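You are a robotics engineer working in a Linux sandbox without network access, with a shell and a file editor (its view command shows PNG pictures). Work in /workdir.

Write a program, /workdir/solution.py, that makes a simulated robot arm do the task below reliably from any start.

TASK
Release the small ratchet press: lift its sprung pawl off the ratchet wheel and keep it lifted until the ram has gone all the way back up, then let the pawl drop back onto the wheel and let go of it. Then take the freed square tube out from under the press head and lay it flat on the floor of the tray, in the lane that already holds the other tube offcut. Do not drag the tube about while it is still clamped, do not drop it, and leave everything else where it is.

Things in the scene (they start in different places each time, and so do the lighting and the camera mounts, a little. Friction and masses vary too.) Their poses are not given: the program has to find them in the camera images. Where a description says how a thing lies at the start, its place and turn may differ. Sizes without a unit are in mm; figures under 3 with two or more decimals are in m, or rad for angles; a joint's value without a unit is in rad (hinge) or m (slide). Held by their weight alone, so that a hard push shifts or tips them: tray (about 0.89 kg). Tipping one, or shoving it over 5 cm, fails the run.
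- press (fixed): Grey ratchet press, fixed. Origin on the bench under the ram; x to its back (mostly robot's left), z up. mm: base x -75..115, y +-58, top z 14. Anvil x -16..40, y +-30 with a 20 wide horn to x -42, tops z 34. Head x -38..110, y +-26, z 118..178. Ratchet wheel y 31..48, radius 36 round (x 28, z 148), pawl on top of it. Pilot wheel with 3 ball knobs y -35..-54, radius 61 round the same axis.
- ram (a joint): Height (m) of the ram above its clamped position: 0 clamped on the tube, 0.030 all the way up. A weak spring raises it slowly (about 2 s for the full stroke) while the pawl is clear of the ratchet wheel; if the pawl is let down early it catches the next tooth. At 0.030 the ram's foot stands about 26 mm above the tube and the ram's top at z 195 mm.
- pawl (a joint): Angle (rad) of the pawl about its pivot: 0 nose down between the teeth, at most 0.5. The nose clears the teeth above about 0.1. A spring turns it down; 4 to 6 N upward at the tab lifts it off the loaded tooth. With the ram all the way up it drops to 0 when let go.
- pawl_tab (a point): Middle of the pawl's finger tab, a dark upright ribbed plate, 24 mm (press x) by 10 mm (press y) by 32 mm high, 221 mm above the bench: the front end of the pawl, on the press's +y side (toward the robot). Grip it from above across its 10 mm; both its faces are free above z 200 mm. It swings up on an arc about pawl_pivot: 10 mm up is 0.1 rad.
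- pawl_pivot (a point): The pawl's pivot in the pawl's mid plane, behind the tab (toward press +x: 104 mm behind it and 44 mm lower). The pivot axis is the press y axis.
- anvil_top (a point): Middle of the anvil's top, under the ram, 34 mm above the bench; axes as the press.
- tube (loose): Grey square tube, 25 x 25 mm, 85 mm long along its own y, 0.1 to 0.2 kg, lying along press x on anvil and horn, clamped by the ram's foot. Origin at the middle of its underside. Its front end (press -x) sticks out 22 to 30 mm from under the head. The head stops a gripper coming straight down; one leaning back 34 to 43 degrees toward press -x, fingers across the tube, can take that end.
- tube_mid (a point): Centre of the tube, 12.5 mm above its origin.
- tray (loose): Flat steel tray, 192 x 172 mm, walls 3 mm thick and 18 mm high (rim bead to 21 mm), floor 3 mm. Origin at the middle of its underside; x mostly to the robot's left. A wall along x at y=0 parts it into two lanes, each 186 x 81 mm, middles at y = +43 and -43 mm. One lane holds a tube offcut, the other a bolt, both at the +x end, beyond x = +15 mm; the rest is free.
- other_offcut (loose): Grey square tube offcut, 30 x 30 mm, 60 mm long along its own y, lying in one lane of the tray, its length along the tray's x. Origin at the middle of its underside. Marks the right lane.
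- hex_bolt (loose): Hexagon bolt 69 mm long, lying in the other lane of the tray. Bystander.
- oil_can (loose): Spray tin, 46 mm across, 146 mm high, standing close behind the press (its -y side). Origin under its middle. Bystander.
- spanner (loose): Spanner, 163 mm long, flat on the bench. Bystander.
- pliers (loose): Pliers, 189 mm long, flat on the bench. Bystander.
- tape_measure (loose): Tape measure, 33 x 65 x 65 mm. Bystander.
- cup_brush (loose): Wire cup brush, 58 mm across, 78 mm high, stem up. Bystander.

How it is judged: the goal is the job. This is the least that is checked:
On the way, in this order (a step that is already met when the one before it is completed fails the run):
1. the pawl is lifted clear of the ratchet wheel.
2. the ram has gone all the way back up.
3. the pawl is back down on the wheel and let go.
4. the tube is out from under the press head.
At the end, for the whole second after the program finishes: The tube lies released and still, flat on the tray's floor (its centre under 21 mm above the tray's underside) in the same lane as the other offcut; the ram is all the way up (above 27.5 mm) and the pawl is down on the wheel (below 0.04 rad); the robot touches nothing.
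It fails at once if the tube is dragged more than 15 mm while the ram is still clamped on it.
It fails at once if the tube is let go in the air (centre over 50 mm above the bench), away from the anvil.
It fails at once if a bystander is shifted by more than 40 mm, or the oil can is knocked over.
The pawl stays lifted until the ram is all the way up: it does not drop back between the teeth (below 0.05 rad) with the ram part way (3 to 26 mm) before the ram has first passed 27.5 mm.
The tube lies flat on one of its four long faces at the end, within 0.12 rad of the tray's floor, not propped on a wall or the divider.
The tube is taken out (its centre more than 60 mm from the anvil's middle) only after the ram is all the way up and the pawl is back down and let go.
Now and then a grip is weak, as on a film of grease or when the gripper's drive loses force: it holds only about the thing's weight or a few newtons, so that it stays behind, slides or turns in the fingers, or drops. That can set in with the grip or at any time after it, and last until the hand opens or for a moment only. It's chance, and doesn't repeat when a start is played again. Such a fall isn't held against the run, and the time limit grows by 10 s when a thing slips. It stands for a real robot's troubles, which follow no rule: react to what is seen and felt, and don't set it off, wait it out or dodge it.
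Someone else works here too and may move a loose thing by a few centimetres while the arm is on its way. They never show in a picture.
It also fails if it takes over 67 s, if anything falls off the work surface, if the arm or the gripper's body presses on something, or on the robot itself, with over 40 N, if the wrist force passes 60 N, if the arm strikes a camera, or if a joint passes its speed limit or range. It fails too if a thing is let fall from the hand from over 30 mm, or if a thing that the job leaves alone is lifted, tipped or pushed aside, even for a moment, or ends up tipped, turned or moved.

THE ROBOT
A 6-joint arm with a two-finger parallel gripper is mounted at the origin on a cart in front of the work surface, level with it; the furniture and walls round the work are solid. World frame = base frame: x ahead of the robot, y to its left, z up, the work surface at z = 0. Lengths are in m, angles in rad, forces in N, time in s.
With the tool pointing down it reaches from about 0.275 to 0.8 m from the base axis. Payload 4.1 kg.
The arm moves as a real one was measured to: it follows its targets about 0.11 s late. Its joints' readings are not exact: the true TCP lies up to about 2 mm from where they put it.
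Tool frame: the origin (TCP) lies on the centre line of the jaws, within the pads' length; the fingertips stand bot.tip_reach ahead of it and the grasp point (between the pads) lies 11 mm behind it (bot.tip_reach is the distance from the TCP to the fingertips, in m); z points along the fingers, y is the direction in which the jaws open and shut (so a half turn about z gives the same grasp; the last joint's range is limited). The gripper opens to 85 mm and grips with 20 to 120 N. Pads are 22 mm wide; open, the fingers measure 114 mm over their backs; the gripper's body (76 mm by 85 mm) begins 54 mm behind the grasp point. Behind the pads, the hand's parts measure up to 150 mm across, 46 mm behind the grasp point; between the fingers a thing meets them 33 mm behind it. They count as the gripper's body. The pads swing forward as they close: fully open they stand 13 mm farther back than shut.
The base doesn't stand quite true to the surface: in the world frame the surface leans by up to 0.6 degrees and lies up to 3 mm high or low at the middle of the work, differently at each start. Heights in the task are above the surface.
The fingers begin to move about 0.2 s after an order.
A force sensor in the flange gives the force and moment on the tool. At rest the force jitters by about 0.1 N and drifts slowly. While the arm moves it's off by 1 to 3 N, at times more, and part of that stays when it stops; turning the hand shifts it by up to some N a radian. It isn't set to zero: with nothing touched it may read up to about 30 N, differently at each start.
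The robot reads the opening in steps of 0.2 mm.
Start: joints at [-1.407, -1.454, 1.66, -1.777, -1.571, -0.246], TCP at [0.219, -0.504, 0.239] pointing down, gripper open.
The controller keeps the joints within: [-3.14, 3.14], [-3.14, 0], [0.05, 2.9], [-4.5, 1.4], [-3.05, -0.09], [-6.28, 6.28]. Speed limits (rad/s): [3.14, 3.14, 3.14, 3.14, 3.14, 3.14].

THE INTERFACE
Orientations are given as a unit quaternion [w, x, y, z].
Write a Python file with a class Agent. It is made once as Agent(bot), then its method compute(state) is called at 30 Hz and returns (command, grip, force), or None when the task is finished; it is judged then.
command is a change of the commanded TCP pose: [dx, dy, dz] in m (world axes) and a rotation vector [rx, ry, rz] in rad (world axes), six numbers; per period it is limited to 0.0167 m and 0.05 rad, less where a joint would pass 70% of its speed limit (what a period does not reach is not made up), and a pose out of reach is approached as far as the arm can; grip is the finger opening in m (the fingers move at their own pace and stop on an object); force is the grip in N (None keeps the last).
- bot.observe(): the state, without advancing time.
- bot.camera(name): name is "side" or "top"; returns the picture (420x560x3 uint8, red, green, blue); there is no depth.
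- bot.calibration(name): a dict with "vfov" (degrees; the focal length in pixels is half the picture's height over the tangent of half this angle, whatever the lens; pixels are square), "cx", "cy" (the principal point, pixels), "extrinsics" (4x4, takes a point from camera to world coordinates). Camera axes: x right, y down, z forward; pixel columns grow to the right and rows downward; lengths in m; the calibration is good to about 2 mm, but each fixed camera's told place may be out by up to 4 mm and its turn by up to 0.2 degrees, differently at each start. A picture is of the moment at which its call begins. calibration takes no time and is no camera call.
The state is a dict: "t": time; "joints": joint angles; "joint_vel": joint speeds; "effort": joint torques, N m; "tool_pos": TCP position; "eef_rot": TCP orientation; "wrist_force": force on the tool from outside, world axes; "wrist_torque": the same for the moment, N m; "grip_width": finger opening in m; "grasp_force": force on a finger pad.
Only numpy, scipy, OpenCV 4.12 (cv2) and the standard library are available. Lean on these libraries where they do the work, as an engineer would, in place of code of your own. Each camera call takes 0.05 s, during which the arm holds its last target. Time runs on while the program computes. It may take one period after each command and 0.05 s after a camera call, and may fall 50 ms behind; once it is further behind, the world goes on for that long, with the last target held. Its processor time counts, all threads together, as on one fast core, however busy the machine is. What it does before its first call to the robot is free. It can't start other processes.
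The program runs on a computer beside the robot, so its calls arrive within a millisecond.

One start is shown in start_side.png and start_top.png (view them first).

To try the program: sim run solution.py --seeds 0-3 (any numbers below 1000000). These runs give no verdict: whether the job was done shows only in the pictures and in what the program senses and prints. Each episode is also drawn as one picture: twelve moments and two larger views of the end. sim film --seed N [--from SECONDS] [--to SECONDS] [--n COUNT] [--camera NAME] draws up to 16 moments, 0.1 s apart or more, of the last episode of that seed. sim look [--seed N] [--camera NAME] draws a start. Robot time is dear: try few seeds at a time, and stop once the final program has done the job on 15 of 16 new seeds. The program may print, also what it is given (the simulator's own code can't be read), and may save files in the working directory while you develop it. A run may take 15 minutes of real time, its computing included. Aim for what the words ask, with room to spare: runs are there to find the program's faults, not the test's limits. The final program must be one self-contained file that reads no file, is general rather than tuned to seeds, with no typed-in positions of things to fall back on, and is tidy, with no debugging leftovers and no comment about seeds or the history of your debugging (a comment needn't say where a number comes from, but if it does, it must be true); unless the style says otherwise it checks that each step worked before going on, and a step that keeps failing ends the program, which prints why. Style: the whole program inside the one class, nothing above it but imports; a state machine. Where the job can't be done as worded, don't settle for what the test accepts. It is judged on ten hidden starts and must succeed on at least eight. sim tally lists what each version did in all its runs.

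View /workdir/start_side.png

View /workdir/start_top.png

```bash
cd /workdir; ls -la; sim --help; nproc; python3 -c "import numpy,scipy,cv2;print(numpy.__version__,scipy.__version__,cv2.__version__)"; python3 -c "import matplotlib"
```

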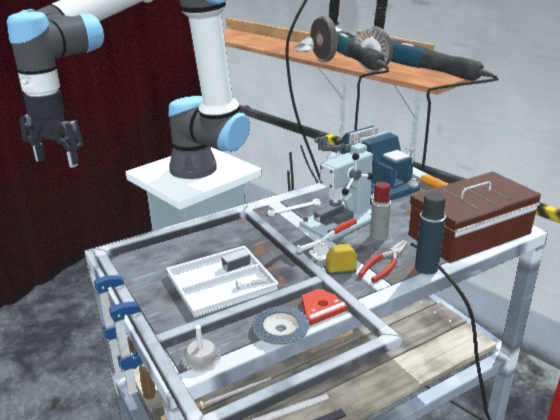

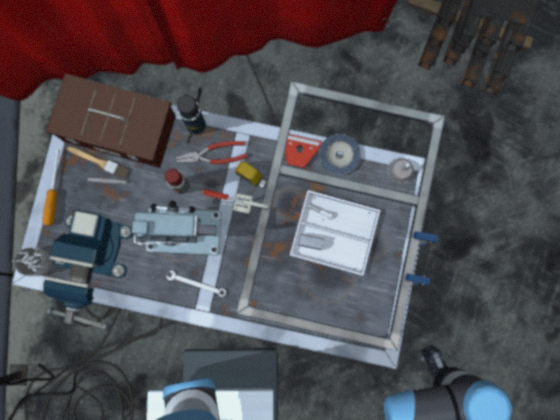

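```text
total 784
drwxr-xr-x  3 agent agent   4096 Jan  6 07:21 .
drwxr-xr-x 23 root  root    4096 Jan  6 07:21 ..
drwxr-xr-x  2 agent agent   4096 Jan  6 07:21 pics
-rw-r--r--  1 agent agent 406921 Jan  1  1970 start_side.png
-rw-r--r--  1 agent agent 377313 Jan  1  1970 start_top.png
usage: sim [-h] {run,look,film,tally} ...

positional arguments:
  {run,look,film,tally}

options:
  -h, --help            show this help message and exit
4
2.3.5 1.16.1 4.12.0
Traceback (most recent call last):
  File "<string>", line 1, in <module>
    import matplotlib
ModuleNotFoundError: No module named 'matplotlib'
```

```bash
cd /workdir; for c in run look film tally; do sim $c --help; done; ls pics
mkdir -p d; cat > grab.py <<'E'
import numpy as np, cv2, pickle, os, time
class Agent:
    def __init__(s,bot):
        s.bot=bot
    def compute(s,st):
        b=s.bot
        d={n:[b.camera(n) for _ in range(3)] for n in('side','top')}
        d['cal']={n:b.calibration(n) for n in('side','top')}
        d['st']=st
        k=len(os.listdir('/workdir/d'))
        pickle.dump(d,open('/workdir/d/%03d.pkl'%k,'wb'))
        print(k,d['cal'],st,b.tip_reach,[a for a in dir(b) if a[0]!='_'])
        return None
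E
sim run grab.py --seeds 0-0
```

```text
usage: sim run [-h] [--seeds SEEDS] [--film] program

positional arguments:
  program

options:
  -h, --help     show this help message and exit
  --seeds SEEDS
  --film
usage: sim look [-h] [--seed SEED] [--camera CAMERA]

options:
  -h, --help       show this help message and exit
  --seed SEED
  --camera CAMERA
usage: sim film [-h] [--seed SEED] [--from START] [--to STOP] [--n N]
                [--camera CAMERA]

options:
  -h, --help       show this help message and exit
  --seed SEED
  --from START
  --to STOP
  --n N
  --camera CAMERA
usage: sim tally [-h] [program]

positional arguments:
  program

options:
  -h, --help  show this help message and exit
seed 0: ran (1.6 s)
  peaks (forces smoothed over 0.04 s; joint_speed as a share of its limit): {'wrist_N': 0.02, 'joint_speed': 0.0}
  printed:
    0 {'side': {'vfov': 40.329918892717444, 'cx': 279.4786457208306, 'cy': 207.7752551879177, 'extrinsics': array([[ 0.68635113,  0.31694191, -0.65457616,  1.40628776],
           [ 0.72715357, -0.31518849,  0.60983925, -0.9639272 ],
           [-0.01303126, -0.89454125, -0.44679542,  0.73751359],
           [ 0.        ,  0.        ,  0.        ,  1.        ]])}, 'top': {'vfov': 40.90795977297012, 'cx': 275.6107832517493, 'cy': 214.4112906369913, 'extrinsics': array([[ 0.00408127, -0.99398065,  0.10947974,  0.42925979],
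           [-0.99998541, -0.00366929,  0.00396424, -0.14611879],
           [-0.00353867, -0.10949432, -0.99398112,  1.45587916],
           [ 0.        ,  0.        ,  0.        ,  1.        ]])}} {'t': 0.0, 'joints': array([-1.407108, -1.453512,  1.66002 , -1.777296, -1.5708  , -0.246132]), 'joint_vel': array([ 8.51328764e-04, -1.71709258e-04, -9.36770630e-04, -7.17324403e-04,
           -6.75363715e-04,  5.36970312e-05]), 'effort': array([-7.14146061e-02, -2.77403867e+01, -2.26970403e+01, -2.56612146e+00,
           -1.51797492e-03,  1.63850700e-02]), 'tool_pos': array([ 0.21912992, -0.50443432,  0.23930245]), 'eef_rot': array([-1.81873469e-06,  8.36195115e-01, -5.48432065e-01, -4.17123379e-06]), 'wrist_force': array([  5.44496155,  10.1158024 , -16.92167909]), 'wrist_torque': array([ 0.32145819, -0.02208534,  0.0910857 ]), 'grasp_force': 0.0, 'grip_width': 0.08543999999999999} 0.008 ['MotionError', 'calibration', 'camera', 'observe', 'tip_reach']
1 run
```

```bash
cd /workdir; sed -i "s/print(k.*/print(k)/" grab.py; sim run grab.py --seeds 1-23 | grep -c ran; ls d pics; sim look --seed 1; 
cat > v.py <<'E'
import pickle,cv2,numpy as np,glob
D=[pickle.load(open(f,'rb')) for f in sorted(glob.glob('d/*.pkl'))]
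for n in('side','top'):
    ims=[d[n][0][...,::-1] for d in D[:12]]
    cv2.imwrite(f'm_{n}.png',np.vstack([np.hstack(ims[i*3:i*3+3]) for i in range(4)]))
for d in D: print([ (np.round(d['cal'][n]['extrinsics'][:3,3],2),round(d['cal'][n]['vfov'],1)) for n in('side','top')], np.std(d['top'][0].astype(float)-d['top'][1]))
E
python3 v.py
```

```text
23
d:
000.pkl
001.pkl
002.pkl
003.pkl
004.pkl
005.pkl
006.pkl
007.pkl
008.pkl
009.pkl
010.pkl
011.pkl
012.pkl
013.pkl
014.pkl
015.pkl
016.pkl
017.pkl
018.pkl
019.pkl
020.pkl
021.pkl
022.pkl
023.pkl

pics:
picture: /workdir/pics/look_1.png
[(array([ 1.41, -0.96,  0.74]), 40.3), (array([ 0.43, -0.15,  1.46]), 40.9)] 3.1481729924707356
[(array([ 1.43, -0.95,  0.76]), 40.3), (array([ 0.44, -0.15,  1.45]), 40.9)] 3.1023627092468926
[(array([ 1.4 , -0.97,  0.76]), 40.3), (array([ 0.42, -0.16,  1.47]), 40.9)] 3.1778306401486223
[(array([ 1.43, -0.97,  0.75]), 40.3), (array([ 0.41, -0.17,  1.48]), 40.9)] 3.1841625748767104
[(array([ 1.42, -0.95,  0.76]), 40.3), (array([ 0.44, -0.15,  1.45]), 40.9)] 3.2789334620412687
[(array([ 1.42, -0.97,  0.76]), 40.3), (array([ 0.43, -0.17,  1.48]), 40.9)] 3.331263500781448
[(array([ 1.44, -0.97,  0.74]), 40.3), (array([ 0.41, -0.16,  1.48]), 40.9)] 3.3127667040829785
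[(array([ 1.44, -0.95,  0.75]), 40.3), (array([ 0.41, -0.14,  1.47]), 40.9)] 3.2748665451451053
[(array([ 1.41, -0.99,  0.73]), 40.3), (array([ 0.43, -0.15,  1.45]), 40.9)] 3.259657869496837
[(array([ 1.43, -0.94,  0.73]), 40.3), (array([ 0.43, -0.16,  1.48]), 40.9)] 3.010280591188105
[(array([ 1.43, -0.98,  0.74]), 40.3), (array([ 0.41, -0.15,  1.47]), 40.9)] 3.2831901662734766
[(array([ 1.42, -0.97,  0.77]), 40.3), (array([ 0.4 , -0.15,  1.48]), 40.9)] 3.242899515979609
[(array([ 1.41, -0.96,  0.75]), 40.3), (array([ 0.4 , -0.15,  1.44]), 40.9)] 3.2925622027295915
[(array([ 1.44, -0.94,  0.75]), 40.3), (array([ 0.4 , -0.15,  1.45]), 40.9)] 3.1419916864677386
[(array([ 1.44, -0.98,  0.73]), 40.3), (array([ 0.44, -0.17,  1.46]), 40.9)] 3.0558943194251205
[(array([ 1.44, -0.96,  0.76]), 40.3), (array([ 0.41, -0.15,  1.48]), 40.9)] 3.2296356695653756
[(array([ 1.44, -0.98,  0.75]), 40.3), (array([ 0.41, -0.18,  1.44]), 40.9)] 3.2033301898847406
[(array([ 1.41, -0.96,  0.78]), 40.3), (array([ 0.39, -0.16,  1.47]), 40.9)] 3.3009565173853015
[(array([ 1.42, -0.99,  0.75]), 40.3), (array([ 0.43, -0.15,  1.45]), 40.9)] 3.21412094074865
[(array([ 1.41, -0.95,  0.74]), 40.3), (array([ 0.4 , -0.17,  1.48]), 40.9)] 3.2662118678851937
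[(array([ 1.42, -0.97,  0.78]), 40.3), (array([ 0.43, -0.13,  1.47]), 40.9)] 3.0797385839580294
[(array([ 1.43, -0.94,  0.73]), 40.3), (array([ 0.44, -0.15,  1.48]), 40.9)] 3.2356570112679335
[(array([ 1.42, -0.98,  0.74]), 40.3), (array([ 0.44, -0.15,  1.48]), 40.9)] 3.278259221537757
[(array([ 1.42, -0.96,  0.76]), 40.3), (array([ 0.41, -0.14,  1.48]), 40.9)] 3.2530883985773476
```

View /workdir/m_side.png

View /workdir/m_top.png

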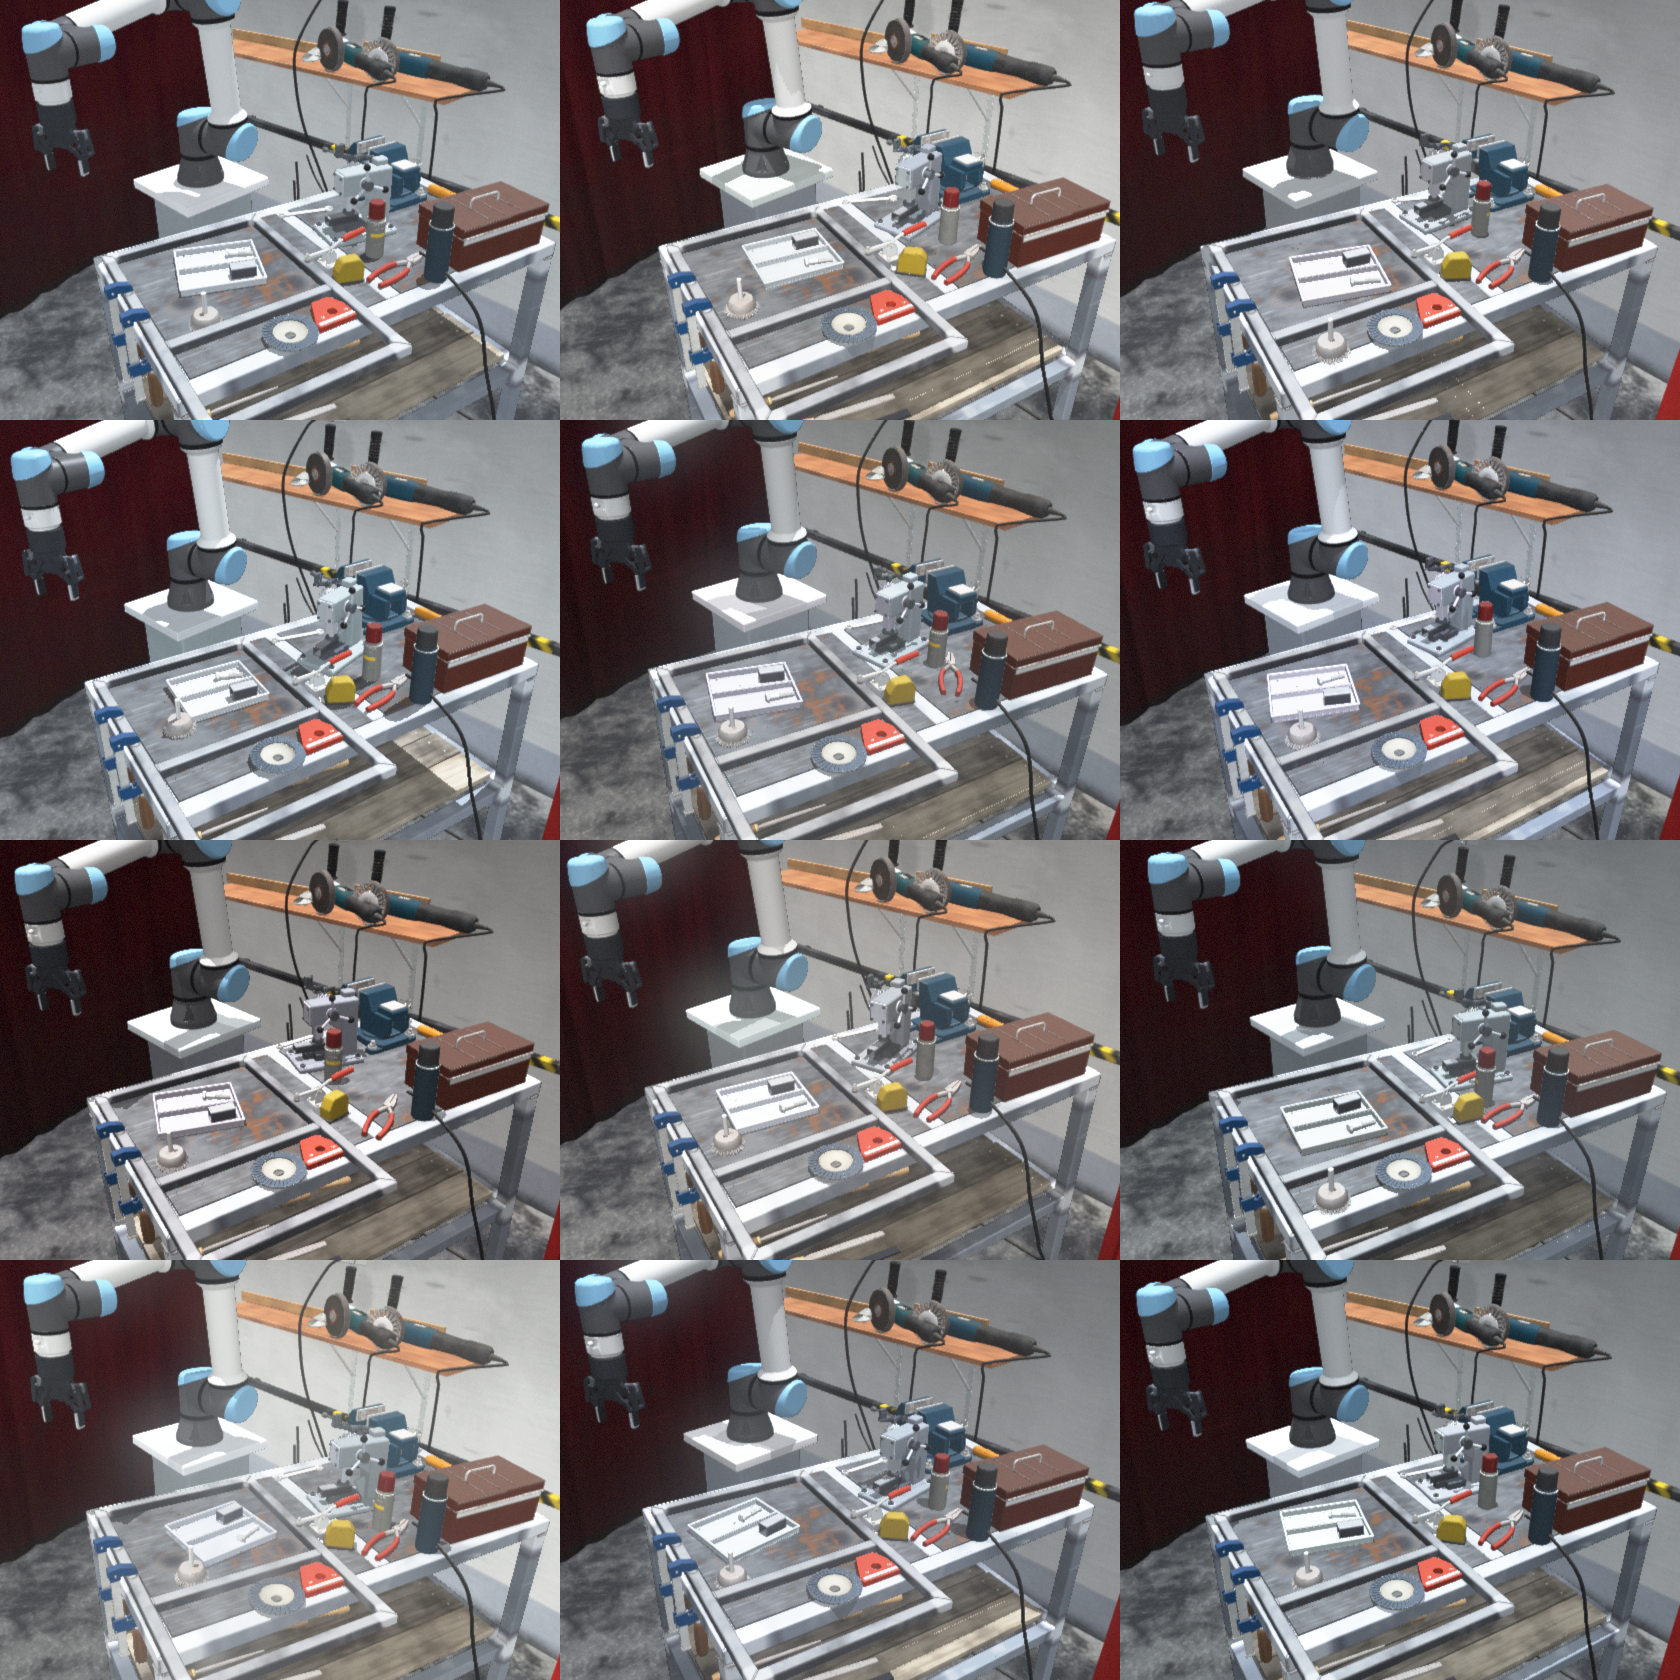

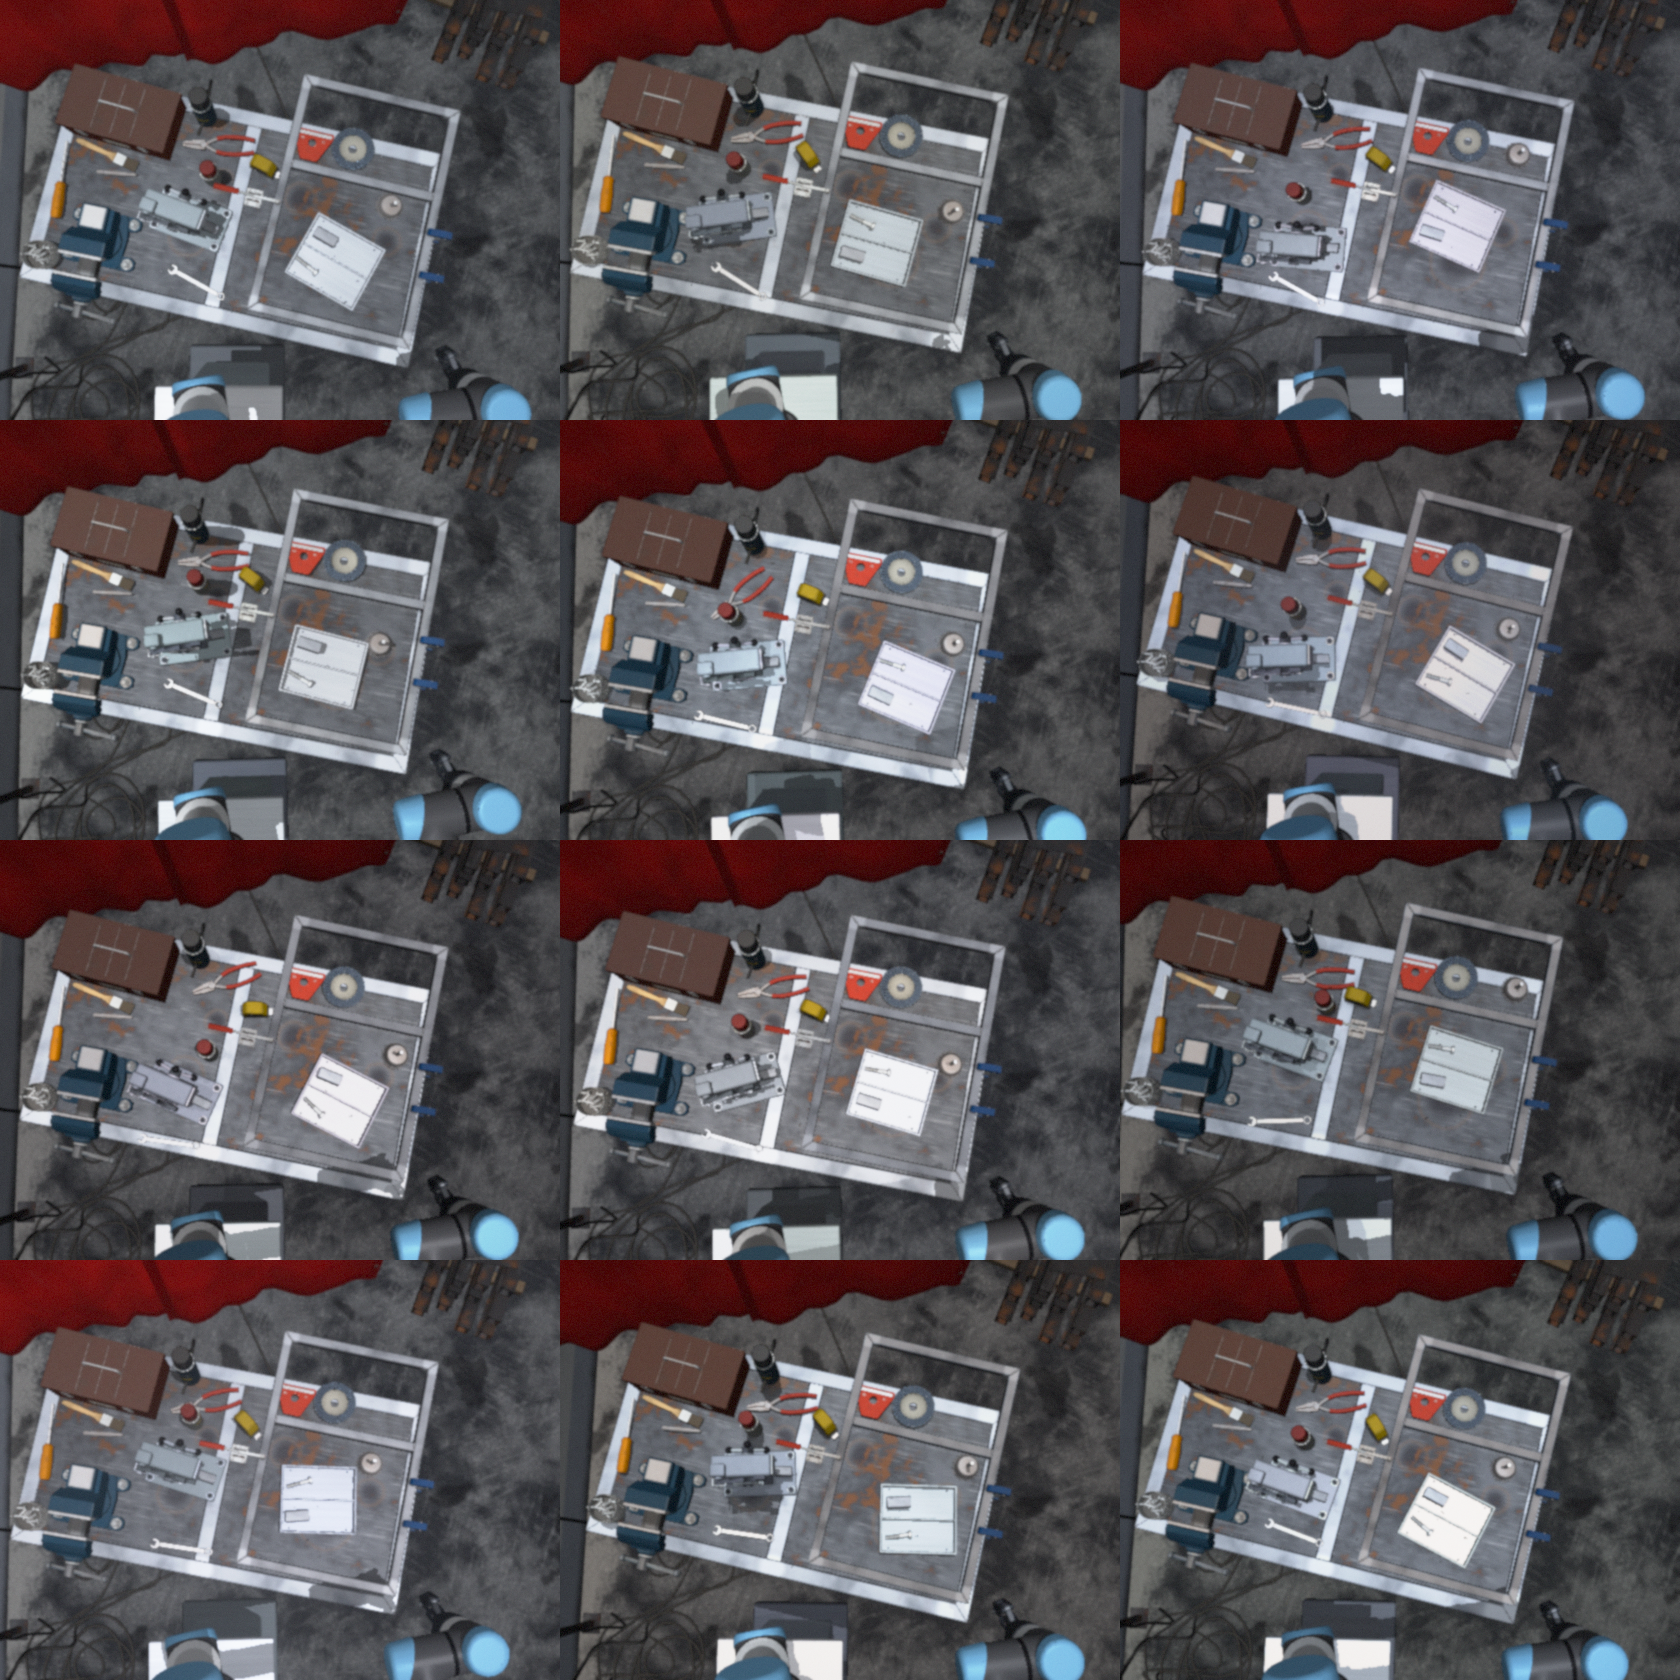

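```bash
cd /workdir; cat > c.py <<'E'
import pickle,cv2,numpy as np,glob
D=[pickle.load(open(f,'rb')) for f in sorted(glob.glob('d/*.pkl'))]
def proj(c,P):
    T=np.linalg.inv(c['extrinsics']);q=np.asarray(P)@T[:3,:3].T+T[:3,3];f=210/np.tan(np.radians(c['vfov'])/2)
    return q[...,:2]/q[...,2:]*f+[c['cx'],c['cy']]
def avg(d,n): return np.mean(d[n],0)[...,::-1].astype(np.float32)
def crop(d,n,P,w,h,s):
    u=proj(d['cal'][n],P)
    M=np.array([[s,0,w*s/2-u[0]*s],[0,s,h*s/2-u[1]*s]])
    return cv2.warpAffine(avg(d,n),M,(w*s,h*s),flags=cv2.INTER_CUBIC),M
def grid(ims,k):
    ims=list(ims)
    while len(ims)%k: ims.append(ims[0]*0)
    return np.clip(np.vstack([np.hstack(ims[i:i+k]) for i in range(0,len(ims),k)]),0,255).astype(np.uint8)
E
python3 -c "
from c import *
cv2.imwrite('a.png',grid([crop(d,'top',[.52,.09,.1],130,100,5)[0] for d in D[:9]],3))
cv2.imwrite('b.png',grid([crop(d,'side',[.52,.09,.1],120,120,5)[0] for d in D[:9]],3))
"
```

View /workdir/a.png

View /workdir/b.png

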